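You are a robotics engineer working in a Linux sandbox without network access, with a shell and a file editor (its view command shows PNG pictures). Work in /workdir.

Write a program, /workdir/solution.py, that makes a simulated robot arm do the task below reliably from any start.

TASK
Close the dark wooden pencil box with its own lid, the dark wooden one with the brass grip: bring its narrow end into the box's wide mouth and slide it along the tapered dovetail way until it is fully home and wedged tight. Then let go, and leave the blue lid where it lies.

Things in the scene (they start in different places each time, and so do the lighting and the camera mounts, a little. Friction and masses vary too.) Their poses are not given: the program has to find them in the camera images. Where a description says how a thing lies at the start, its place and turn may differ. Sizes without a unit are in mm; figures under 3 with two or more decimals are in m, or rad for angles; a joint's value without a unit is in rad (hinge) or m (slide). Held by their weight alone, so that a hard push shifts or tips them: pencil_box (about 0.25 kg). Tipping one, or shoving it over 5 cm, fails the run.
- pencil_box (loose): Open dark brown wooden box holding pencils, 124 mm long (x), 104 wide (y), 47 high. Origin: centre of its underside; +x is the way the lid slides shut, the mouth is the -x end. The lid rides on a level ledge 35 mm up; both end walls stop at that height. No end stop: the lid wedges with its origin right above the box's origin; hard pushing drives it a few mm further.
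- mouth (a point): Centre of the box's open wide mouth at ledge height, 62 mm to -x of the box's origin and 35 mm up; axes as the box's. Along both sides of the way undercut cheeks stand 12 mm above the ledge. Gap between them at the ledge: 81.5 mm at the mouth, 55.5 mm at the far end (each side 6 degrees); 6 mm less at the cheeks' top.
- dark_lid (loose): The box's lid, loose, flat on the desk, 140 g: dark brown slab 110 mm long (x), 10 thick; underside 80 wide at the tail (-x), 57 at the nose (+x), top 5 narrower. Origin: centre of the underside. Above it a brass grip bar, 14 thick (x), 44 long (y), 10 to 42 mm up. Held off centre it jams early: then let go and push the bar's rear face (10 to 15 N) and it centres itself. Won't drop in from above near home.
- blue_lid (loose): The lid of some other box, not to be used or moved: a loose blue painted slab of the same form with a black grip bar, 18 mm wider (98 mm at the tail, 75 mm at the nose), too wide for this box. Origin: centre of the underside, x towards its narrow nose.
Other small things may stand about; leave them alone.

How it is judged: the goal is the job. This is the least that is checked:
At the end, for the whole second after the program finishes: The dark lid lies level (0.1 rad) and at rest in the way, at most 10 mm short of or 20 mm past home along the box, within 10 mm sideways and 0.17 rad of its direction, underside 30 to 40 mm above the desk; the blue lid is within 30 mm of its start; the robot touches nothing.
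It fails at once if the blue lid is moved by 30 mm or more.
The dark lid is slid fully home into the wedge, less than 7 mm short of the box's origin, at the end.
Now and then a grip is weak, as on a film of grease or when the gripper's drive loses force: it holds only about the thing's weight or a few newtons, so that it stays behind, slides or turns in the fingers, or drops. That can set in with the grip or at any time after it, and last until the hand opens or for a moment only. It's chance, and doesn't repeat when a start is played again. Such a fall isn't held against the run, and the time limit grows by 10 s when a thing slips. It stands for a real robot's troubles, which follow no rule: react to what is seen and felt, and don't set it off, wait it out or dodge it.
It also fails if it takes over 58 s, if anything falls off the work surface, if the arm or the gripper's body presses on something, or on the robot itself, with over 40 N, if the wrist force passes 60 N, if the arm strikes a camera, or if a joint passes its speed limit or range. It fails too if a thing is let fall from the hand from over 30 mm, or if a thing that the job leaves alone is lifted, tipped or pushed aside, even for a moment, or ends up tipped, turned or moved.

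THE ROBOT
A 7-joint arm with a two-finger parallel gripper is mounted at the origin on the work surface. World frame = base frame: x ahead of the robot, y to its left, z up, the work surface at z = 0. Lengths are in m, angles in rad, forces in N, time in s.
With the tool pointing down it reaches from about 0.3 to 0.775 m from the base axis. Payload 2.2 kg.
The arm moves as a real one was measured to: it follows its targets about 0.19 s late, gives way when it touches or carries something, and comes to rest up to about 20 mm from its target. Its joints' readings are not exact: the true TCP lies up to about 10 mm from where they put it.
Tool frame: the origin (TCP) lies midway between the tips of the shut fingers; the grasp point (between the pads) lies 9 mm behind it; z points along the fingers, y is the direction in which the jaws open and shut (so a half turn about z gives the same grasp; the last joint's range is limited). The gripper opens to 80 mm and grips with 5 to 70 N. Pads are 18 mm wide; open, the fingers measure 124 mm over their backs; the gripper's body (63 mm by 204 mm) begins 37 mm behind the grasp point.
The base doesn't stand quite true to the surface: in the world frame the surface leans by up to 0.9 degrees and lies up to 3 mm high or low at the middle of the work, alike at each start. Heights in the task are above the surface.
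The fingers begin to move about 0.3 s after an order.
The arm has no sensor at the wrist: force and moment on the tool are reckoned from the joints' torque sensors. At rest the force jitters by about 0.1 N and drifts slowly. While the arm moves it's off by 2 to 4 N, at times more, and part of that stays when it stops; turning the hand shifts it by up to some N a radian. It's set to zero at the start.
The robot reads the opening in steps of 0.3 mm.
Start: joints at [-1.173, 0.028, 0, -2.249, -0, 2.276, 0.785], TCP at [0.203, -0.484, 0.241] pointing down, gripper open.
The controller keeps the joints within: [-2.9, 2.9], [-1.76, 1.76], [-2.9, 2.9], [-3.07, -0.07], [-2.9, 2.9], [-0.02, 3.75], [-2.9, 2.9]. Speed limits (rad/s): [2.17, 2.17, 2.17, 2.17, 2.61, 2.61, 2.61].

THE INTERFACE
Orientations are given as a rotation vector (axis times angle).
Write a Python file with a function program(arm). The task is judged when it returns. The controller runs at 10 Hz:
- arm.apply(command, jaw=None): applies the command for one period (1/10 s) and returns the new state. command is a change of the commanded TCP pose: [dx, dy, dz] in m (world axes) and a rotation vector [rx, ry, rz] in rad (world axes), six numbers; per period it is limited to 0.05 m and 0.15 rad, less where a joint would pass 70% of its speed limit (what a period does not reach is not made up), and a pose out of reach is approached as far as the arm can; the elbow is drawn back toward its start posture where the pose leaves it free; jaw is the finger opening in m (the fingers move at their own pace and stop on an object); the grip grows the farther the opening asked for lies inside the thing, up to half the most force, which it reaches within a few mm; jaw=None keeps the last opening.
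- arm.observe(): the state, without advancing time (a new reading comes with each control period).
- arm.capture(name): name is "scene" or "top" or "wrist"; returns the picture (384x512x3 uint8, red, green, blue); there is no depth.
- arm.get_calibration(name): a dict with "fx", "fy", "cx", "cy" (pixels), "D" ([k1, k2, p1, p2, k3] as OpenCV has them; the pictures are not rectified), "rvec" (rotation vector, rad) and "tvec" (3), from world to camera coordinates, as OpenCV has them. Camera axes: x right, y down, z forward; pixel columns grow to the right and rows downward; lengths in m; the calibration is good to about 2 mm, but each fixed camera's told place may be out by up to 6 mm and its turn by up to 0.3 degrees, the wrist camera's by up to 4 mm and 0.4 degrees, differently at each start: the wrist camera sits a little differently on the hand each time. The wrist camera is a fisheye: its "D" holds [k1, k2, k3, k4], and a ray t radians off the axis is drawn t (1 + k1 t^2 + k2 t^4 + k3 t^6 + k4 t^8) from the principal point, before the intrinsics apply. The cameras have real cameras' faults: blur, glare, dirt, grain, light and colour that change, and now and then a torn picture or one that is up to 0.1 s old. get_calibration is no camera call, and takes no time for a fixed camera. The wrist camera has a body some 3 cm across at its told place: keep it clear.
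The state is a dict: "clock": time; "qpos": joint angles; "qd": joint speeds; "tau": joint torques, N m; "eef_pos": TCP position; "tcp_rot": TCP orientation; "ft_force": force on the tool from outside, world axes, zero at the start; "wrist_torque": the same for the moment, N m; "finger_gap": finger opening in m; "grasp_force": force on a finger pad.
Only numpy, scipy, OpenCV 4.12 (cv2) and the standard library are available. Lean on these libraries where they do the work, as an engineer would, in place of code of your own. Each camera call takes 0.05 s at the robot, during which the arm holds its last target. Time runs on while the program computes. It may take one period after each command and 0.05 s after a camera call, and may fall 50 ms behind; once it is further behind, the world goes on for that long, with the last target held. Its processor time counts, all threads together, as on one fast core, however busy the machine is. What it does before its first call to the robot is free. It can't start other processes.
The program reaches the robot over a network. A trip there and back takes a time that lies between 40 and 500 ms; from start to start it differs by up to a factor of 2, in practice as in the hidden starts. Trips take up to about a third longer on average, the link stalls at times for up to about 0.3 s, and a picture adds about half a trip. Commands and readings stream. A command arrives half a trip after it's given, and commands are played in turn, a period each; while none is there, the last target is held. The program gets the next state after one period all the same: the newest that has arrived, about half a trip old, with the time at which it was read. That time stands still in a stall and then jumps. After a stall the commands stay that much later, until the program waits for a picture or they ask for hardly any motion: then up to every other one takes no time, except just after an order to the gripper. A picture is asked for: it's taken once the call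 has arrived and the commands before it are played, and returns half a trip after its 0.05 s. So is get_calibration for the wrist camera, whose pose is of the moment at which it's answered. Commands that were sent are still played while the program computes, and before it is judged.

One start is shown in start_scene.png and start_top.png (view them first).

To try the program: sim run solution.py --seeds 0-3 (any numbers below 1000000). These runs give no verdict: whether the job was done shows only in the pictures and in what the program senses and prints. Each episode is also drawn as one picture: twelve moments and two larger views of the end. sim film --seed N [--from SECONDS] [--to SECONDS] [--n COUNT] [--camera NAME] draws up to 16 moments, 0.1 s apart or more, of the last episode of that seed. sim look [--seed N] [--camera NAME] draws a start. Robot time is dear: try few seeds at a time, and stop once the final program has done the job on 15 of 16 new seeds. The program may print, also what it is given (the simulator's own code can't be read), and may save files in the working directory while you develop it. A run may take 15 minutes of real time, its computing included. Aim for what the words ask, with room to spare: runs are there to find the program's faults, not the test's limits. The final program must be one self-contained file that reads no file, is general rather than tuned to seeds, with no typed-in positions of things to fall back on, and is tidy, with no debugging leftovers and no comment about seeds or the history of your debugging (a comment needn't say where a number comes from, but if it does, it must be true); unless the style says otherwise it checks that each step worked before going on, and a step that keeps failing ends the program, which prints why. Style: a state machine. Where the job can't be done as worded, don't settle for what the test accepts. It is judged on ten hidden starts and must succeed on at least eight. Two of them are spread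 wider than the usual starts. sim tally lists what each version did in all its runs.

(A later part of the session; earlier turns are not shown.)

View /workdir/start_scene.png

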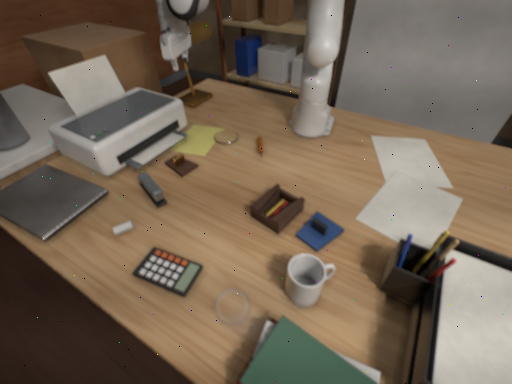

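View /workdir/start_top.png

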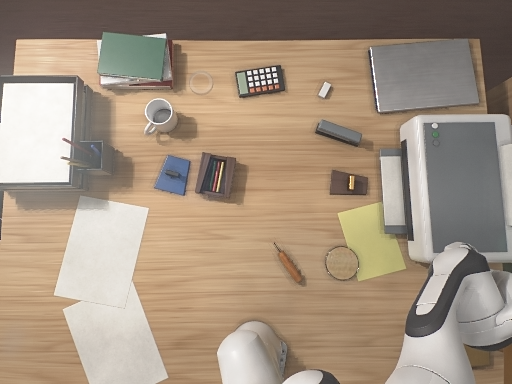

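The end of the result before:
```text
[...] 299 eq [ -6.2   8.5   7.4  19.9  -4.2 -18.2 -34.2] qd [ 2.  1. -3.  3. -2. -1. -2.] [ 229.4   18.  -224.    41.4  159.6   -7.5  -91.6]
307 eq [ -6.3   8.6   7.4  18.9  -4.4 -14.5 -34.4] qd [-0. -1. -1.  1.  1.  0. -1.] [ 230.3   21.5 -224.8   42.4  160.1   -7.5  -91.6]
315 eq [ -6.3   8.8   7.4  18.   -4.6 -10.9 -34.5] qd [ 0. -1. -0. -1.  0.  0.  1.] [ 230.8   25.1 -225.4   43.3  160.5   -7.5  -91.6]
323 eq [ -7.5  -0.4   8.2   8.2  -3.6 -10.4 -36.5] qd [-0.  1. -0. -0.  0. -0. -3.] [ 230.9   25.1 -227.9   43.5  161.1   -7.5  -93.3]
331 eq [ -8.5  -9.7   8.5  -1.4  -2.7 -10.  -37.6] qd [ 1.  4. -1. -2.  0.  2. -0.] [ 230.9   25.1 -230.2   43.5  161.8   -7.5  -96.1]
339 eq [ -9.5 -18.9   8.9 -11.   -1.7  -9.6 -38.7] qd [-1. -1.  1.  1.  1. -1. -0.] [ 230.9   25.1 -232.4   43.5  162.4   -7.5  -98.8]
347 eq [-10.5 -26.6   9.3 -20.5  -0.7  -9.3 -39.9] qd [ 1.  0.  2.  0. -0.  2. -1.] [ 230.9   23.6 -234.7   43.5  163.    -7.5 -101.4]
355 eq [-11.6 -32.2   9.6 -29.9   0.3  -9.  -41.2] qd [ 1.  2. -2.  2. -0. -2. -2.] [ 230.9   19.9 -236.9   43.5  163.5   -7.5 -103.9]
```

```bash
cd /workdir; cat > part1.py <<'E'
"""Close the pencil box with its sliding lid.

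The box and the lid are found in the top picture and then measured by fitting
their known edges to wrist pictures.  The lid is taken by its brass bar, led
nose first through the mouth, let go on the ledge and pushed home with one
finger.  The job is a state machine (class Job); every state checks its result.

Poses are 4x4 matrices, lengths are in m and angles in rad.
"""
from collections import Counter, namedtuple

import cv2
import numpy as np
from scipy import ndimage
from scipy.spatial.transform import Rotation

cv2.setNumThreads(1)

MM = 1e-3
LEDGE = 35 * MM


# ---------------------------------------------------------------- poses

def pose(xyz=(0, 0, 0), rotvec=(0, 0, 0)):
    T = np.eye(4)
    T[:3, :3] = Rotation.from_rotvec(np.array(rotvec, float)).as_matrix()
    T[:3, 3] = xyz
    return T


def flat(x=0.0, y=0.0, z=0.0, yaw=0.0):
    return pose((x, y, z), (0, 0, yaw))


def carry(T, points):
    return points @ T[:3, :3].T + T[:3, 3]


def rotvec_of(T):
    return Rotation.from_matrix(T[:3, :3]).as_rotvec()


def yaw_of(T):
    return np.arctan2(T[1, 0], T[0, 0])


def tilt_of(T):
    return np.arccos(np.clip(T[2, 2], -1, 1))


def wrap(angle):
    return (angle + np.pi) % (2 * np.pi) - np.pi


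def difference(A, B):
    """Shift and turn, in world axes, that take pose B to pose A."""
    return np.r_[A[:3, 3] - B[:3, 3], rotvec_of(A[:3, :3] @ B[:3, :3].T)]


def displaced(T, step):
    """Pose T after a shift and a turn about its own origin, in world axes."""
    moved = pose(rotvec=step[3:]) @ T
    moved[:3, 3] = T[:3, 3] + step[:3]
    return moved


def unit(v):
    return v / (np.linalg.norm(v, axis=-1, keepdims=True) + 1e-12)


inv = np.linalg.inv
DOWN = pose(rotvec=(np.pi, 0, 0))


# ---------------------------------------------------------------- shapes

# What a ray can meet, from dark to bright; the hand hides what is behind it.
HAND, HOLLOW, WOOD, BRASS, DESK = range(5)


def prism(x0, x1, z0, z1, y_low, y_high):
    """Corners [x, z, side] of a block, from mm; its sides may slant with x and z."""
    corners = np.empty((2, 2, 2, 3))
    corners[..., 0] = np.reshape([x0, x1], (2, 1, 1))
    corners[..., 2] = np.reshape([z0, z1], (1, 2, 1))
    corners[:, :, 0, 1], corners[:, :, 1, 1] = y_low, y_high
    return corners * MM


def edges_of(corners):
    return [edge for axis in range(3) for edge in np.moveaxis(corners, axis, 2).reshape(4, 2, 3)]


def planes_of(corners):
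    planes = []
    for axis in range(3):
        for face in np.moveaxis(corners, axis, 0):
            middle = face.mean((0, 1))
            normal = unit(np.cross(face[1, 1] - face[0, 0], face[1, 0] - face[0, 1]))
            normal *= np.sign(normal @ (middle - corners.mean((0, 1, 2))))
            planes.append(np.r_[normal, -normal @ middle])
    return planes


class Shape:
    """A union of convex blocks, with sample points along the given edges."""

    def __init__(self, blocks, edges=(), spacing=4 * MM):
        self.planes = np.array([planes_of(corners) for corners, _ in blocks])
        self.materials = np.array([material for _, material in blocks])
        points, tangents = [], []
        for a, b in edges:
            count = max(1, int(np.linalg.norm(b - a) / spacing))
            for u in (np.arange(count) + 0.5) / count:
                points.append(a + u * (b - a))
                tangents.append(unit(b - a))
        self.points, self.tangents = np.array(points), np.array(tangents)

    def cast(self, T, eye, rays):
        """Distance and material of the first hit of each ray, the shape being at T."""
        normals = self.planes[..., :3]
        height = normals @ carry(inv(T), eye) + self.planes[..., 3]
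        rate = normals @ (rays @ T[:3, :3]).T + 1e-12
        cross = -height[..., None] / rate
        enter = np.where(rate < 0, cross, 0).max(1)
        leave = np.where(rate > 0, cross, np.inf).min(1)
        enter[(enter > leave) | (enter <= 0)] = np.inf
        return enter.min(0), self.materials[enter.argmin(0)]


def lid_shape():
    half = np.array([[40, 37.5], [28.5, 26]])
    slab, bar = prism(-55, 55, 0, 10, -half, half), prism(-7, 7, 10, 42, -22, 22)
    return Shape([(slab, WOOD), (bar, BRASS)], edges_of(slab) + edges_of(bar))


def box_shape():
    half = np.array([[40.75, 37.75], [27.75, 24.75]])
    blocks = [prism(-62, 62, 0, 35, -52, 52),
              prism(-62, 62, 35, 47, half, 52), prism(-62, 62, 35, 47, -52, -half)]
    inner = np.array([[35.0], [24.0]])
    opening = prism(-54, 54, 34, 35.1, -inner, inner)
    return Shape([(b, WOOD) for b in blocks] + [(opening, HOLLOW)],
                 [e for b in blocks for e in edges_of(b)])


def hand_shape(gap):
    """The gripper in the tool frame, a little larger than it is."""
    pad = gap / MM / 2
    back = pad + np.array([30, 16])
    return Shape([(prism(-34, 34, -120, -43, -106, 106), HAND),
                  (prism(-13, 13, -48, 4, pad - 2, back), HAND),
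                  (prism(-13, 13, -48, 4, -back, 2 - pad), HAND)])


LID, BOX = lid_shape(), box_shape()


# ---------------------------------------------------------------- vision

class View:
    """A picture with its camera; `hidden` lists (shape, pose) that stand in the way."""

    def __init__(self, image, calibration, camera=None, hidden=()):
        c = calibration
        self.image, self.hidden = image, list(hidden)
        self.K = np.array([[c["fx"], 0, c["cx"]], [0, c["fy"], c["cy"]], [0, 0, 1]])
        self.D = np.array(c["D"], float)
        self.from_world = pose(c["tvec"], c["rvec"]) if camera is None else inv(camera)
        self.eye = inv(self.from_world)[:3, 3]
        self.colour = cv2.GaussianBlur(image.astype(np.float32), (0, 0), 0.8)
        self.grey = self.colour @ np.float32([0.45, 0.55, 0])

    def project(self, points):
        """Pixels of world points, and their derivatives with respect to the points."""
        local = carry(self.from_world, points)
        local[:, 2] = np.maximum(local[:, 2], 1e-4)
        zero = np.zeros(3)
        if len(self.D) == 4:
            pixels, slopes = cv2.fisheye.projectPoints(local[None], zero, zero, self.K, self.D)
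            slopes = slopes[:, 11:14]
        else:
            pixels, slopes = cv2.projectPoints(local, zero, zero, self.K, self.D)
            slopes = slopes[:, 3:6]
        return pixels.reshape(-1, 2), slopes.reshape(-1, 2, 3) @ self.from_world[:3, :3]

    def inside(self, pixels, border=4):
        return np.all((pixels > border) & (pixels < np.array(self.grey.shape[::-1]) - border), axis=-1)

    def plan(self, corner, size, step, z):
        """The picture as seen from above on the level z: rows are x, columns y."""
        to_camera = self.from_world[:3] @ np.array(
            [[0, step, corner[0]], [step, 0, corner[1]], [0, 0, z], [0, 0, 1]])
        lens = cv2.fisheye if len(self.D) == 4 else cv2
        maps = lens.initUndistortRectifyMap(self.K, self.D, inv(to_camera), np.eye(3),
                                            tuple(size[::-1]), cv2.CV_32FC1)
        return cv2.remap(self.colour, *maps, cv2.INTER_LINEAR, borderMode=cv2.BORDER_REPLICATE)


def sample(image, pixels):
    return cv2.remap(image, pixels.astype(np.float32), None, cv2.INTER_LINEAR,
                     borderMode=cv2.BORDER_REPLICATE)


def outline(view, shape, T, others=()):
    """Visible edge samples that part dark from bright: indices, and image normals to the bright side."""
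    points = carry(T, shape.points)
    reach = np.linalg.norm(points - view.eye, axis=1)
    tangents = shape.tangents @ T[:3, :3].T
    across = unit(np.cross(tangents, points - view.eye))
    rays = unit(np.vstack([points + k * 0.3 * MM * across for k in (-1, 0, 1)]) - view.eye)
    depth, material = np.full(len(rays), np.inf), np.full(len(rays), DESK)
    for other, where in [(shape, T), *others, *view.hidden]:
        d, m = other.cast(where, view.eye, rays)
        material = np.where(d < depth, m, material)
        depth = np.minimum(d, depth)
    depth, (left, _, right) = depth.reshape(3, -1), material.reshape(3, -1)
    darker = np.minimum(left, right)
    pixels, slopes = view.project(points)
    index = np.flatnonzero((depth[1] > reach - MM) & (left != right) & (darker != HAND)
                           & (darker != BRASS) & view.inside(pixels))
    along = np.einsum("nij,nj->ni", slopes, tangents)
    normals = unit(along[:, ::-1] * [1, -1])
    normals *= np.sign(np.einsum("ni,nij,nj->n", normals, slopes, across) * (right - left))[:, None]
    return index, normals[index]


PROFILE_STEP = 0.5


def edge_profiles(view, pixels, normals, reach):
    """Offsets along the normals (pixels), the rise of brightness there, and how edge-like it is (0 to 1)."""
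    count = int(reach / PROFILE_STEP) + 2
    offsets = np.arange(-count, count + 1) * PROFILE_STEP
    grey = sample(view.grey, pixels[:, None] + offsets[:, None] * normals[:, None])
    rise = grey[:, 4:] - grey[:, :-4]
    contrast = np.maximum(rise / (grey[:, 2:-2] + 15), 0)
    return offsets[2:-2], rise, contrast ** 2 / (contrast ** 2 + 0.2 ** 2)


def search(view, shape, T, reach, others=()):
    """The level shift of T within reach that lays the outline best on edges: (score, pose)."""
    index, normals = outline(view, shape, T, others)
    if len(index) < 8:
        return 0.0, T
    pixels, slopes = view.project(carry(T, shape.points[index]))
    steps = np.linspace(-reach, reach, 2 * int(reach / (2 * MM)) + 1)
    shifts = np.stack(np.meshgrid(steps, steps), -1).reshape(-1, 2)
    moved = np.einsum("ni,nij->nj", normals, slopes)[:, :2] @ shifts.T
    offsets, _, strength = edge_profiles(view, pixels, normals, np.abs(moved).max() + 1)
    strength = ndimage.gaussian_filter1d(strength, 2, axis=1)
    columns = np.rint((moved - offsets[0]) / PROFILE_STEP).astype(int)
    scores = np.take_along_axis(strength, columns, 1).mean(0)
    return scores.max(), flat(*shifts[scores.argmax()]) @ T


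Fit = namedtuple("Fit", "pose score share")


def refine(views, shape, T, spread, others=(), prior=None, reaches=(5, 4, 3, 2, 2)):
    """Robust least-squares fit of the outline to the edges in the views.

    `spread` is the uncertainty of the prior pose along and about its own axes.
    The result tells the edges' mean strength and the share of the outline found.
    """
    prior = T if prior is None else prior
    axes = np.kron(np.eye(2), prior[:3, :3].T) / np.array(spread)[:, None]
    for reach in reaches:
        rows, misses, strengths = [], [], []
        for view in views:
            index, normals = outline(view, shape, T, others)
            if len(index) < 8:
                continue
            points = carry(T, shape.points[index])
            pixels, slopes = view.project(points)
            offsets, rise, strength = edge_profiles(view, pixels, normals, reach + 1)
            before, at, after = rise[:, :-2], rise[:, 1:-1], rise[:, 2:]
            peaks = (at >= before) & (at > after) & (at > 0)
            best = (peaks * at * np.exp(-0.5 * (offsets[1:-1] / reach) ** 2)).argmax(1)
            pick = np.arange(len(best)), best
            bend = np.minimum((before - 2 * at + after)[pick], -1e-6)
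            misses.append(offsets[best + 1] + PROFILE_STEP * np.clip(0.5 * (before - after)[pick] / bend, -1, 1))
            strengths.append((peaks * strength[:, 1:-1])[pick])
            pull = np.einsum("ni,nij->nj", normals, slopes)
            rows.append(np.hstack([pull, np.cross(points - T[:3, 3], pull)]))
        if not rows:
            return Fit(T, 0.0, 0.0)
        A, miss, strength = np.vstack(rows), np.concatenate(misses), np.concatenate(strengths)
        drift, step = axes @ difference(T, prior), np.zeros(6)
        for _ in range(4):
            weight = strength / (1 + ((miss - A @ step) / (0.5 * reach)) ** 2) ** 2
            step = np.linalg.solve(A.T @ (A * weight[:, None]) + axes.T @ axes,
                                   A.T @ (weight * miss) - axes.T @ drift)
        T = displaced(T, step)
    near = np.exp(-0.5 * ((miss - A @ step) / 0.8) ** 2)
    return Fit(T, np.mean(near * strength), np.mean((near > 0.4) & (strength > 0.1)))


def locate(view, shape, guesses, reach, spread, others=(), keep=3):
    """Fits, best first, started from the most promising of the guessed poses."""
    found = sorted((search(view, shape, T, reach, others) for T in guesses), key=lambda f: -f[0])
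    fits = [refine([view], shape, T, spread, others) for _, T in found[:keep]]
    return sorted(fits, key=lambda fit: -fit.score)


def footprint(corners, yaw, step, radius, grow=0):
    """A polygon (mm) turned by yaw, drawn as in View.plan and grown by some cells."""
    cells = np.array(corners) * MM @ flat(yaw=yaw)[:2, :2].T / step + radius
    mask = np.zeros((2 * radius + 1,) * 2, np.uint8)
    cv2.fillConvexPoly(mask, np.rint(cells[:, ::-1] * 16).astype(np.int32), 1, shift=4)
    disc = cv2.getStructuringElement(cv2.MORPH_ELLIPSE, (2 * abs(grow) + 1,) * 2)
    return (cv2.dilate if grow > 0 else cv2.erode)(mask, disc).astype(np.float32)


def rectangle(x, y):
    return [(-x, -y), (x, -y), (x, y), (-x, y)]


def candidates(view, shape, corner=(0.2, -0.55), extent=(0.65, 1.1), z=15 * MM, count=3):
    """Places, best first, where a brown patch of the shape's size is darker than what surrounds it.

    For the lid there must be a bright yellow bar across the patch as well.
    """
    step, radius = 4 * MM, 24
    red, green, blue = cv2.split(np.log(view.plan(corner, [int(e / step) for e in extent], step, z) + 10))
    light, warmth = (red + green) / 2, red - blue
    brass = 2 * light - blue

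    def mean(image, mask):
        return cv2.filter2D(image, -1, mask / mask.sum(), borderType=cv2.BORDER_REPLICATE)

    length, width = (55, 33) if shape is LID else (62, 52)
    yaws = np.arange(0, np.pi, np.pi / 12)
    scores = []
    for yaw in yaws:
        def area(x, y, at=(0, 0)):
            return footprint(np.add(rectangle(x, y), at), yaw, step, radius)

        hole = area(15, 60) if shape is LID else area(45, 22)
        wood = area(length - 6, width - 6) * (1 - hole)
        sides = [area(3, width - 10, (s * (length + 12), 0)) for s in (-1, 1)]
        sides += [area(length - 10, 3, (0, s * (width + 12))) for s in (-1, 1)]
        inside = mean(light, wood)
        around = np.array([mean(light, side) for side in sides]) - inside
        mottle = np.sqrt(np.maximum(mean(light ** 2, wood) - inside ** 2, 0))
        score = (around.min(0) + around.mean(0)) / 2 / (mottle + 0.1)
        if shape is LID:
            score = np.minimum(score, (mean(brass, area(4, 17)) - mean(brass, wood)) / (mottle + 0.1))
        bluish = np.minimum(mean(warmth, sum(sides)) - 0.3, 0.05) - mean(warmth, wood)
        scores.append(score - 8 * np.maximum(bluish, 0))
    best, turn = np.max(scores, 0), np.argmax(scores, 0)
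    peaks = np.argwhere((best == ndimage.maximum_filter(best, 21)) & (best > 0))
    peaks = sorted(map(tuple, peaks), key=lambda p: -best[p])[:count]
    return [(best[p], flat(*(np.array(p) * step + corner), yaw=yaws[turn[p]])) for p in peaks]
E
cat > t1.py <<'E'
from part1 import *
import pickle,time
np.set_printoptions(precision=3,suppress=True,linewidth=200)
rec,log=pickle.load(open('d/p1.pkl','rb'))
ims=[]
for s in range(72):
    im=cv2.imread(f'looks/top_{s}.png');v=View(im[...,::-1].copy(),rec[0]['cal']);t=time.process_time();o=[]
    for sh,col in((LID,(0,255,0)),(BOX,(255,0,255))):
        c=candidates(v,sh);o.append(np.array([x[0] for x in c]))
        for p in v.project(carry(c[0][1],sh.points[::5]))[0]: im[int(round(p[1])),int(round(p[0]))]=col
    print(s,*o,round(time.process_time()-t,2));ims.append(im[70:240,110:400])
cv2.imwrite('m.png',np.vstack([np.hstack(ims[i:i+6]) for i in range(0,72,6)]))
E
python3 t1.py
```

View /workdir/m.png

```text
0 [3.184 0.91  0.888] [1.42  1.054 0.721] 0.6
1 [2.566 1.072 1.054] [1.361 1.116 0.934] 0.52
2 [2.627 1.038 0.82 ] [1.426 1.09  0.915] 0.52
3 [2.402 0.928 0.701] [1.495 1.342 1.055] 0.52
4 [2.021 1.058 0.722] [1.255 1.237 0.848] 0.52
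5 [2.273 0.869 0.827] [1.279 0.918 0.698] 0.53
6 [1.869 0.913 0.898] [1.365 1.041 0.738] 0.52
7 [2.715 0.887 0.825] [1.414 1.04  0.935] 0.52
8 [1.575 0.994 0.707] [1.58  0.802 0.784] 0.53
9 [1.45  0.812 0.777] [1.335 0.795 0.78 ] 0.52
10 [3.025 0.843 0.839] [1.551 0.975 0.803] 0.52
11 [1.583 0.894 0.672] [1.425 1.007 0.798] 0.52
12 [2.765 0.853 0.822] [1.147 0.978 0.813] 0.51
13 [2.379 0.87  0.805] [1.226 0.963 0.773] 0.52
14 [1.652 0.95  0.701] [1.111 0.864 0.789] 0.53
15 [2.142 1.053 0.92 ] [1.2   1.104 0.906] 0.54
16 [2.255 0.955 0.816] [1.281 0.974 0.794] 0.55
17 [2.688 0.853 0.813] [1.124 0.904 0.898] 0.55
18 [1.944 0.85  0.624] [1.249 0.823 0.731] 0.53
19 [3.09  1.    0.739] [1.188 0.842 0.722] 0.53
20 [1.765 1.05  0.843] [1.184 0.863 0.832] 0.52
21 [1.98  0.829 0.816] [1.356 1.007 0.897] 0.53
22 [2.623 0.969 0.877] [1.336 0.911 0.872] 0.52
23 [2.331 0.796 0.771] [1.317 1.074 1.051] 0.51
24 [1.968 0.852 0.808] [1.418 1.084 0.989] 0.52
25 [2.941 1.076 0.8  ] [1.541 0.984 0.894] 0.52
26 [3.426 0.97  0.9  ] [1.256 0.972 0.959] 0.53
27 [2.213 1.066 0.778] [1.056 0.97  0.922] 0.53
28 [3.425 0.886 0.765] [1.287 1.199 0.92 ] 0.52
29 [2.813 1.037 0.824] [1.5   1.415 0.896] 0.52
30 [1.544 0.883 0.814] [1.013 0.892 0.796] 0.54
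31 [2.295 1.096 0.729] [1.487 1.024 0.783] 0.54
32 [1.422 0.918 0.725] [1.1   0.752 0.678] 0.53
33 [2.385 0.923 0.872] [1.008 0.941 0.919] 0.53
34 [2.433 0.888 0.81 ] [1.544 1.47  1.012] 0.53
35 [2.538 1.03  0.84 ] [1.16  1.    0.798] 0.53
36 [1.877 1.019 0.826] [1.292 0.993 0.734] 0.54
37 [2.636 0.879 0.866] [1.514 1.418 0.94 ] 0.54
38 [2.44  0.979 0.916] [1.075 0.986 0.89 ] 0.54
39 [2.769 0.987 0.951] [1.038 0.913 0.892] 0.52
40 [2.451 0.901 0.856] [1.312 0.985 0.878] 0.5
41 [2.225 1.018 0.984] [1.419 0.913 0.752] 0.51
42 [2.293 0.983 0.812] [1.164 0.968 0.902] 0.51
43 [2.478 0.986 0.897] [1.241 1.118 0.871] 0.52
44 [2.149 0.881 0.734] [1.588 0.97  0.95 ] 0.53
45 [1.55  0.876 0.821] [1.077 1.054 0.898] 0.53
46 [2.677 1.035 0.775] [1.488 1.206 0.966] 0.53
47 [2.48  0.795 0.785] [1.769 1.276 0.905] 0.53
48 [1.694 0.982 0.633] [1.289 1.132 0.942] 0.53
49 [1.101 0.821 0.819] [1.508 0.915 0.851] 0.53
50 [3.564 0.892 0.756] [1.377 1.197 0.854] 0.54
51 [2.015 0.989 0.685] [1.524 1.248 1.034] 0.53
52 [3.225 1.225 0.755] [1.365 1.259 1.036] 0.53
53 [2.116 0.827 0.733] [1.002 0.923 0.81 ] 0.52
54 [1.538 0.948 0.909] [1.292 0.921 0.827] 0.52
55 [2.788 1.    0.778] [1.15  0.993 0.879] 0.53
56 [2.489 0.944 0.799] [1.477 1.232 0.914] 0.53
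57 [1.173 0.818 0.711] [1.066 0.919 0.847] 0.53
58 [1.186 0.989 0.815] [1.125 1.036 0.805] 0.54
59 [1.242 0.717 0.684] [1.126 0.862 0.835] 0.54
60 [2.865 0.84  0.767] [1.311 1.071 0.951] 0.56
61 [1.723 0.77  0.741] [1.263 1.005 0.803] 0.55
62 [1.47  1.148 0.778] [1.125 0.815 0.809] 0.54
63 [2.789 0.91  0.865] [1.108 1.065 0.682] 0.57
64 [1.089 1.054 0.944] [0.885 0.822 0.746] 0.56
65 [1.51  1.163 0.838] [1.158 1.106 0.913] 0.57
66 [2.44  0.915 0.873] [1.182 0.857 0.76 ] 0.56
67 [2.611 0.963 0.811] [1.331 0.959 0.831] 0.55
68 [2.649 0.941 0.786] [1.371 1.021 0.962] 0.56
69 [2.006 0.995 0.776] [1.099 1.013 0.981] 0.56
70 [2.58  1.009 0.964] [1.301 0.897 0.818] 0.54
71 [2.054 0.92  0.774] [1.17  1.092 0.793] 0.54
```

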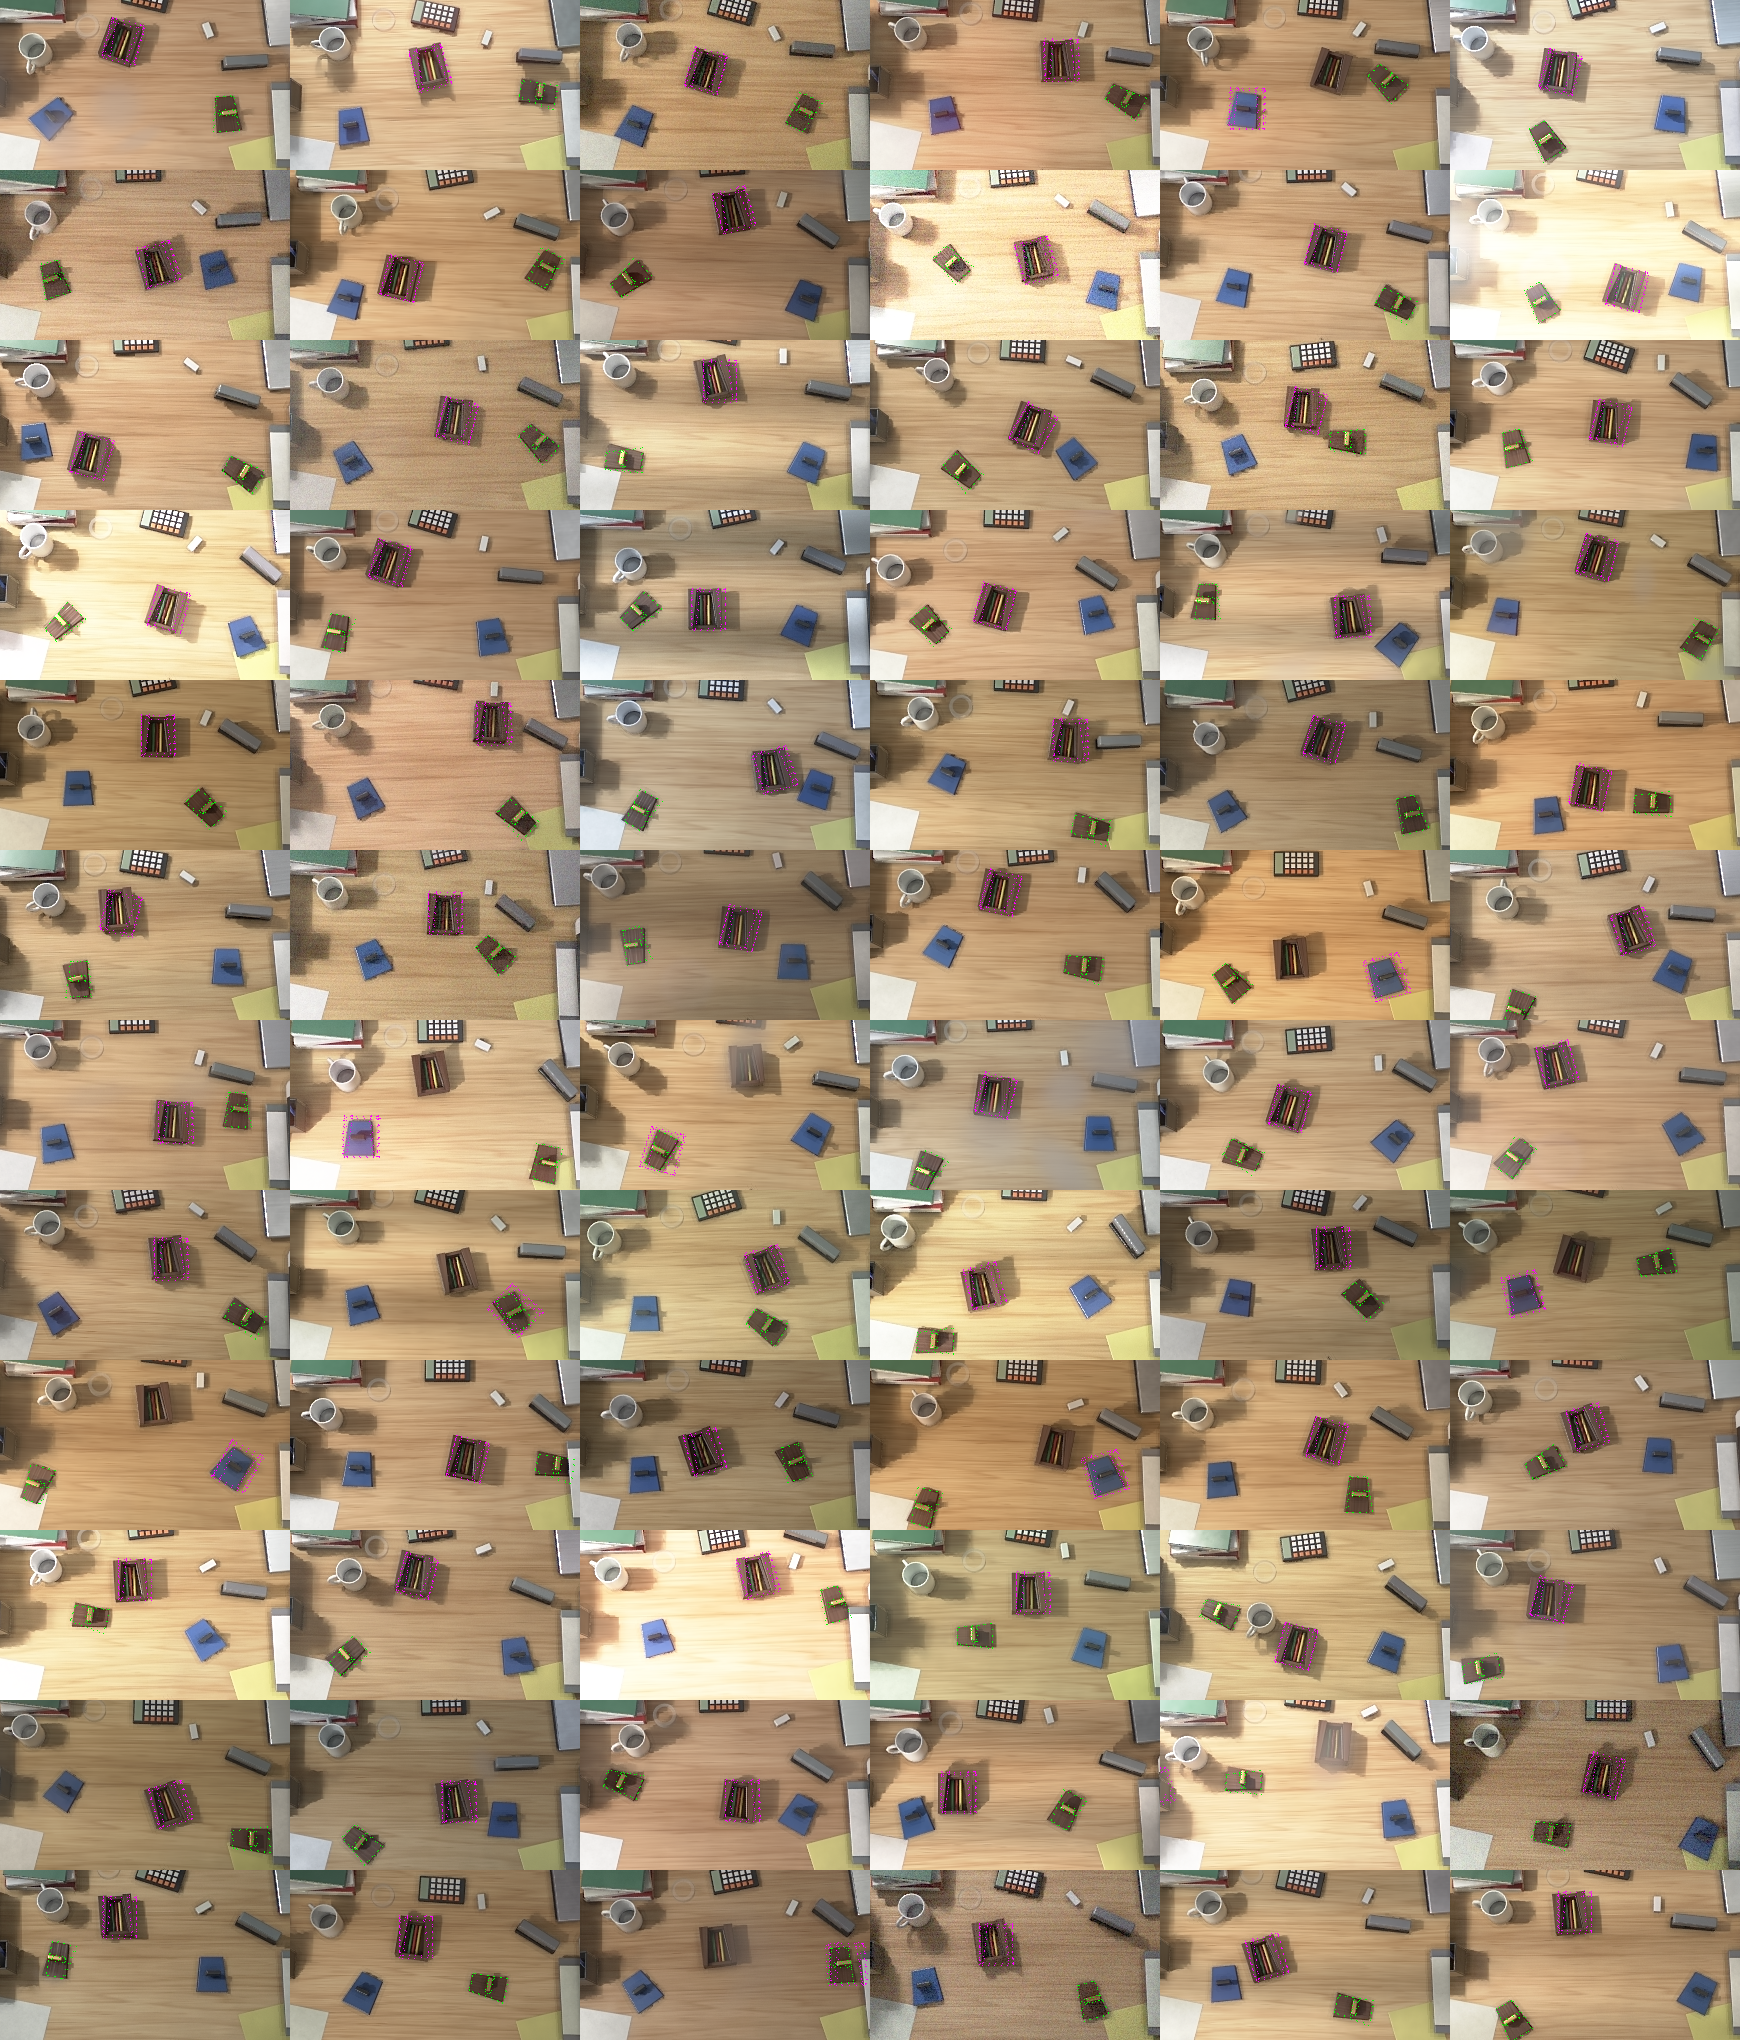

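```bash
cd /workdir; python3 - <<'E'
s=open('part1.py').read()
s=s[:s.index('def footprint')]
s+='''def patch_scores(light, yellow, shape, cell):
    """How well a brown patch of the shape's size, its length along the rows, stands out at each cell.

    For the lid there must be a bright yellow bar across the patch as well.
    """
    def means(image, size, *centres):
        blurred = cv2.blur(image, tuple(2 * int(s * MM / cell / 2) + 1 for s in size[::-1]))
        shifts = np.rint(np.array(centres) * MM / cell).astype(int)
        return [np.roll(blurred, sign * shift, (0, 1)) for shift in shifts for sign in (-1, 1)]

    def wood(image):
        if shape is LID:
            return np.mean(means(image, (30, 50), (32, 0)), 0)
        return np.mean(means(image, (105, 12), (0, 42)), 0)

    def around(image):
        x, y = (55, 35) if shape is LID else (66, 54)
        return np.array(means(image, (10, 2 * y - 20), (x + 12, 0)) + means(image, (2 * x - 20, 10), (0, y + 12)))

    inside = wood(light)
    steps = around(light) - inside
    contrast = (steps.min(0) + steps.mean(0)) / 2
    if shape is LID:
        contrast = np.minimum(contrast, means(light + yellow, (10, 36), (0, 0))[0] - wood(light + yellow))
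    mottle = np.sqrt(np.maximum(wood(light ** 2) - inside ** 2, 0))
    bluish = np.minimum(around(yellow).mean(0) - 0.3, 0) - wood(yellow)
    return contrast / (mottle + 0.1) - 10 * np.maximum(bluish, 0)


def candidates(view, shape, count=4):
    """Rough poses (up to a half turn) within the arm's reach where the shape may lie, best first."""
    cell, half = 5 * MM, 120
    middle = np.array([0.45, 0.0])
    corner, size = middle - half * cell, (2 * half + 1,) * 2
    red, green, blue = cv2.split(np.log(view.plan(corner, size, cell, 20 * MM) + 10))
    light = (red + green) / 2
    yaws, scores = np.arange(0, np.pi, np.pi / 12), []
    for yaw in yaws:
        turn = cv2.getRotationMatrix2D((half, half), -np.degrees(yaw), 1)
        turned = [cv2.warpAffine(m, turn, size, borderMode=cv2.BORDER_REPLICATE) for m in (light, light - blue)]
        scores.append(cv2.warpAffine(patch_scores(*turned, shape, cell), turn, size,
                                     flags=cv2.INTER_LINEAR | cv2.WARP_INVERSE_MAP))
    best, which = np.max(scores, 0), np.argmax(scores, 0)
    places = np.moveaxis(np.indices(size), 0, -1) * cell + corner
    reachable = np.abs(np.linalg.norm(places, axis=-1) - 0.55) < 0.28
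    peaks = np.argwhere((best == ndimage.maximum_filter(best, 17)) & (best > 0) & reachable)
    peaks = sorted(map(tuple, peaks), key=lambda p: -best[p])[:count]
    return [(best[p], flat(*places[p], yaw=yaws[which[p]])) for p in peaks]


def survey(top, scene, shape, reach=16 * MM):
    """Poses where the fixed cameras see the shape, best first."""
    spread = [20 * MM, 20 * MM, 3 * MM, 0.01, 0.01, 0.3]
    ranked = []
    for patch, guess in candidates(top, shape):
        above = locate(top, shape, [guess, guess @ flat(yaw=np.pi)], 16*MM, spread)[0]
        aside = locate(scene, shape, [above.pose], reach, spread)[0]
        ranked.append((0.2 * patch + above.score + aside.score, above.pose))
    return sorted(ranked, key=lambda r: -r[0])
'''
open('part1.py','w').write(s)
E
cat > t1.py <<'E'
from part1 import *
import pickle,time
np.set_printoptions(precision=2,suppress=True,linewidth=200)
rec,log=pickle.load(open('d/p1.pkl','rb'))
ims=[]
for s in range(72):
    im=cv2.imread(f'looks/top_{s}.png');v=View(im[...,::-1].copy(),rec[0]['cal']);t=time.process_time();o=[]
    v2=View(cv2.imread(f'looks/scene_{s}.png')[...,::-1].copy(),rec[1]['cal'])
    for sh,col in((LID,(0,255,0)),(BOX,(255,0,255))):
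        c=survey(v,v2,sh,.04);o+=[np.array([x[0] for x in c][:2]),c[0][1][:2,3],round(np.degrees(yaw_of(c[0][1])))]
        for p in v.project(carry(c[0][1],sh.points[::5]))[0]: im[int(round(p[1])),int(round(p[0]))]=col
    print(s,*o,round(time.process_time()-t,2));ims.append(im[70:240,110:400])
cv2.imwrite('m.png',np.vstack([np.hstack(ims[i:i+6]) for i in range(0,72,6)]))
E
python3 t1.py
cat > viz.py <<'E'
import cv2,numpy as np
def draw(S,v,bodies,size=600,pad=14,text=''):
    P=[]
    for i,(sh,T) in enumerate(bodies):
        idx,n=S.outline(v,sh,T,[b for j,b in enumerate(bodies) if j!=i]);P.append(v.project(S.carry(T,sh.points))[0][idx])
    A=np.vstack(P)
    if len(A)==0: A=np.array([[100,50],[400,350.]])
    c=(A.min(0)+A.max(0))/2;r=(A.max(0)-A.min(0)).max()/2+pad;k=size/2/r
    im=cv2.warpAffine(v.image[...,::-1],np.array([[k,0,size/2-k*c[0]],[0,k,size/2-k*c[1]]]),(size,size),flags=cv2.INTER_CUBIC)
    for p,col in zip(P,[(0,255,0),(255,100,0)]):
        for q in (p-c)*k+size/2: cv2.circle(im,(int(q[0]+.5),int(q[1]+.5)),1,col,-1)
    cv2.putText(im,text,(4,16),0,.5,(0,0,0),3);cv2.putText(im,text,(4,16),0,.5,(255,255,255),1)
    return im
def mont(ims,cols,f='m.png'):
    ims=list(ims)
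    while len(ims)%cols: ims.append(np.zeros_like(ims[0]))
    cv2.imwrite(f,np.vstack([np.hstack(ims[i:i+cols]) for i in range(0,len(ims),cols)]))
E
cat > t2.py <<'E'
from part1 import *
import part1 as S,pickle,time,viz
np.set_printoptions(precision=1,suppress=True,linewidth=200)
rec,log=pickle.load(open('d/p1.pkl','rb'))
top,sc=[View(r['im'],r['cal']) for r in rec[:2]];ims=[]
for sh,tags in((LID,'abc'),(BOX,'defg')):
    T=survey(top,sc,sh)[0][1];print(T[:3,3]*1e3,yaw_of(T))
    ims.append(viz.draw(S,top,[(sh,T)],500))
    for r in rec:
        if r['cam']=='wrist' and r['tag'] in tags:
            st=r['st'];v=View(r['im'],r['cal'],hidden=[(hand_shape(st['finger_gap']),pose(st['eef_pos'],st['tcp_rot']))]);t=time.process_time()
            F=[locate(v,sh,[T@flat(yaw=f+a) for a in(-.1,0,.1)],.02,[.02,.02,.01,.02,.02,.2],keep=1)[0] for f in(0,np.pi)]
            f=max(F,key=lambda f:f.score);print(r['tag'],f.pose[:3,3]*1e3,f.pose[:2,2]*1e3,round(yaw_of(f.pose),3),[(round(float(x.score),2),round(float(x.share),2)) for x in F],time.process_time()-t)
            ims.append(viz.draw(S,v,[(sh,f.pose)],500))
viz.mont(ims,3,'m2.png')
E
python3 t2.py
```

View /workdir/m2.png

```text
0 [1.95 0.79] [ 0.49 -0.26] 7 [1.52 0.79] [0.72 0.07] -19 0.32
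1 [1.45 0.86] [ 0.55 -0.33] -100 [1.34 0.77] [0.64 0.01] 12 0.34
2 [1.6  0.69] [ 0.49 -0.25] -26 [1.45 0.66] [0.62 0.05] -17 0.34
3 [1.44 0.76] [ 0.53 -0.35] 59 [1.17 0.71] [ 0.65 -0.14] 2 0.34
4 [1.17 0.6 ] [ 0.59 -0.26] 44 [0.64 0.63] [ 0.58 -0.61] 89 0.35
5 [1.63 0.73] [0.41 0.15] 33 [1.36 0.81] [0.62 0.11] 172 0.34
6 [1.33 0.87] [0.5  0.28] 18 [1.24 0.63] [ 0.54 -0.04] -166 0.34
7 [1.58 0.71] [ 0.53 -0.34] -31 [1.18 0.77] [0.51 0.11] -13 0.34
8 [1.2  0.75] [0.51 0.29] 127 [1.57 0.69] [ 0.72 -0.03] 9 0.34
9 [1.33 0.55] [0.55 0.19] -137 [1.45 0.66] [ 0.56 -0.06] 11 0.35
10 [1.73 0.68] [ 0.43 -0.28] -121 [1.48 0.7 ] [ 0.6  -0.07] 164 0.34
11 [1.28 0.7 ] [0.43 0.16] 30 [1.07 0.69] [ 0.47 -0.11] 155 0.34
12 [1.45 0.7 ] [ 0.43 -0.3 ] 55 [1.06 0.68] [0.49 0.17] -14 0.34
13 [1.33 0.77] [ 0.52 -0.32] 42 [0.95 0.65] [ 0.59 -0.08] 164 0.37
14 [1.01 0.61] [0.48 0.31] -100 [0.87 0.86] [0.72 0.01] -174 0.33
15 [1.57 0.67] [0.44 0.16] -131 [1.15 0.7 ] [ 0.56 -0.07] 154 0.33
16 [1.37 0.63] [ 0.53 -0.13] 84 [0.84 0.63] [ 0.61 -0.01] -11 0.33
17 [1.36 0.64] [0.51 0.25] 13 [0.88 0.72] [ 0.59 -0.07] 167 0.33
18 [1.39 0.69] [0.5  0.25] 134 [1.15 0.72] [ 0.52 -0.09] 155 0.31
19 [1.72 0.67] [0.47 0.3 ] -11 [0.81 0.78] [ 0.35 -0.57] -1 0.31
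20 [1.24 0.63] [0.53 0.27] 135 [0.74 0.69] [ 0.44 -0.57] 179 0.33
21 [1.25 0.73] [0.49 0.26] -136 [1.31 0.76] [0.54 0.06] -16 0.34
22 [1.5  0.87] [0.56 0.31] -5 [1.11 0.6 ] [ 0.51 -0.14] 7 0.33
23 [1.34 0.71] [ 0.44 -0.33] -33 [1.21 0.73] [ 0.7  -0.01] -17 0.33
24 [1.44 0.78] [ 0.44 -0.19] -139 [1.67 0.7 ] [ 0.67 -0.05] -1 0.32
25 [1.67 0.88] [ 0.42 -0.26] -135 [1.43 0.68] [ 0.71 -0.18] -5 0.37
26 [1.45 0.72] [0.44 0.26] -28 [0.87 0.67] [ 0.56 -0.15] 7 0.34
27 [1.18 0.56] [ 0.38 -0.23] -103 [0.73 0.69] [0.55 0.18] -27 0.34
28 [1.32 0.62] [ 0.42 -0.33] 12 [0.73 0.7 ] [ 0.32 -0.61] -91 0.34
29 [1.44 0.78] [ 0.46 -0.18] -97 [1.19 0.67] [0.5  0.01] -8 0.33
30 [1.3  0.81] [0.44 0.21] -169 [0.82 0.68] [0.64 0.06] -3 0.34
31 [1.55 0.54] [ 0.52 -0.19] 44 [1.55 0.87] [ 0.64 -0.03] 177 0.34
32 [0.91 0.67] [0.55 0.28] -173 [1.13 0.73] [ 0.6  -0.04] -6 0.34
33 [1.18 0.68] [ 0.48 -0.21] 81 [0.8  0.71] [ 0.34 -0.62] 87 0.33
34 [1.51 0.73] [0.43 0.23] 40 [1.45 0.98] [0.5  0.04] -176 0.34
35 [1.6  0.72] [0.35 0.24] 159 [1.38 0.67] [ 0.59 -0.11] 19 0.34
36 [1.09 0.65] [ 0.56 -0.29] -9 [0.77 0.76] [ 0.58 -0.57] 179 0.34
37 [1.19 0.83] [ 0.39 -0.34] -12 [1.6  1.08] [0.68 0.01] 9 0.35
38 [1.42 0.69] [0.44 0.2 ] 154 [0.69 0.65] [ 0.08 -0.51] 116 0.34
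39 [1.71 0.79] [0.38 0.27] 159 [0.79 0.77] [ 0.37 -0.57] -180 0.35
40 [1.5  0.74] [0.42 0.19] -111 [1.48 0.63] [0.57 0.05] -17 0.34
41 [1.44 0.82] [0.42 0.24] -40 [1.45 0.76] [0.71 0.12] 13 0.36
42 [1.48 0.53] [ 0.45 -0.31] -123 [1.23 0.85] [ 0.63 -0.07] 5 0.35
43 [1.3  0.54] [ 0.46 -0.24] -153 [0.66 0.62] [ 0.47 -0.42] 178 0.34
44 [1.29 0.64] [ 0.42 -0.13] 52 [1.38 0.74] [ 0.59 -0.13] 20 0.34
45 [1.28 0.49] [0.38 0.24] -94 [0.82 0.71] [0.54 0.08] 6 0.34
46 [1.54 0.52] [ 0.5  -0.18] -140 [1.48 0.73] [ 0.66 -0.08] 5 0.4
47 [1.56 0.64] [ 0.62 -0.2 ] 99 [1.15 0.82] [0.63 0.06] -15 0.34
48 [1.24 0.59] [0.46 0.33] 156 [0.79 0.74] [ 0.34 -0.61] 88 0.38
49 [1.17 0.81] [ 0.51 -0.37] -99 [1.71 0.71] [ 0.53 -0.1 ] -12 0.35
50 [1.59 0.8 ] [ 0.52 -0.22] -156 [1.58 0.77] [0.56 0.07] 19 0.35
51 [1.18 0.43] [0.39 0.28] -18 [1.05 0.77] [ 0.57 -0.13] -13 0.35
52 [1.67 0.54] [ 0.42 -0.17] -4 [0.85 0.78] [0.48 0.24] 5 0.34
53 [1.24 0.59] [0.52 0.16] 118 [0.74 0.7 ] [ 0.35 -0.58] -89 0.35
54 [1.41 0.65] [0.58 0.17] -97 [1.46 0.64] [0.69 0.04] 3 0.35
55 [1.56 0.65] [0.46 0.27] -47 [0.96 0.67] [0.71 0.06] 169 0.34
56 [1.4  0.63] [ 0.61 -0.35] 15 [1.29 0.74] [ 0.7 -0.1] 9 0.34
57 [1.06 0.75] [0.52 0.13] 91 [1.12 0.64] [ 0.65 -0.05] 0 0.32
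58 [0.69 0.65] [0.53 0.48] 172 [1.1  0.77] [0.48 0.02] -13 0.35
59 [1.18 0.52] [0.42 0.35] -81 [0.81 0.74] [0.62 0.13] -12 0.34
60 [1.18 0.69] [ 0.41 -0.33] 83 [1.12 0.57] [ 0.51 -0.07] 18 0.33
61 [1.29 0.73] [0.4  0.22] 52 [1.18 0.75] [ 0.52 -0.06] -173 0.34
62 [1.24 0.62] [0.59 0.31] 66 [0.78 0.68] [ 0.07 -0.48] 105 0.34
63 [1.3  0.76] [ 0.5  -0.16] -29 [1.19 0.72] [0.55 0.18] 1 0.34
64 [1.06 0.69] [0.6  0.19] -95 [1.05 0.66] [ 0.71 -0.09] -6 0.34
65 [1.34 0.74] [0.43 0.13] 84 [1.19 0.76] [ 0.61 -0.03] -13 0.34
66 [1.51 0.82] [0.57 0.27] -8 [1.38 0.66] [0.7  0.08] 5 0.33
67 [1.43 0.58] [ 0.48 -0.17] 77 [1.24 0.67] [0.63 0.06] -9 0.33
68 [1.51 0.68] [ 0.55 -0.37] 3 [0.81 0.79] [ 0.37 -0.55] 4 0.34
69 [1.34 0.72] [ 0.44 -0.24] 12 [0.81 0.68] [0.61 0.05] 2 0.34
70 [1.64 0.75] [ 0.41 -0.15] -102 [1.44 0.63] [0.57 0.12] 18 0.35
71 [1.02 0.55] [0.38 0.25] 33 [0.75 0.75] [0.71 0.05] 179 0.34
[ 486.8 -258.2    0.5] 0.11797928313479113
a [ 485.3 -271.6    0.9] [-5.5  0.6] 0.125 [(0.5, 0.85), (0.4, 0.67)] 0.015311446000000006
b [ 488.5 -267.3    0.7] [-10.6  -2.9] 0.13 [(0.44, 0.84), (0.32, 0.57)] 0.014637067000000004
c [ 487.8 -268.1    0.2] [-0.6  5.1] 0.136 [(0.47, 0.84), (0.25, 0.44)] 0.013969608000000022
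[715.4  71.2   1.4] -0.3376035050348957
d [717.9  68.3   6.1] [ 4.2 -2.6] -0.319 [(0.42, 0.98), (0.39, 0.91)] 0.01884317099999988
e [717.5  66.6   5.9] [-3.2  8.2] -0.326 [(0.36, 0.95), (0.29, 0.79)] 0.017807292999999946
f [717.9  68.9   5.9] [-6.5 10.9] -0.319 [(0.52, 0.89), (0.46, 0.77)] 0.018236881999999843
g [718.7  66.5   5. ] [3.5 5. ] -0.324 [(0.59, 1.0), (0.46, 0.77)] 0.017352972999999938
```

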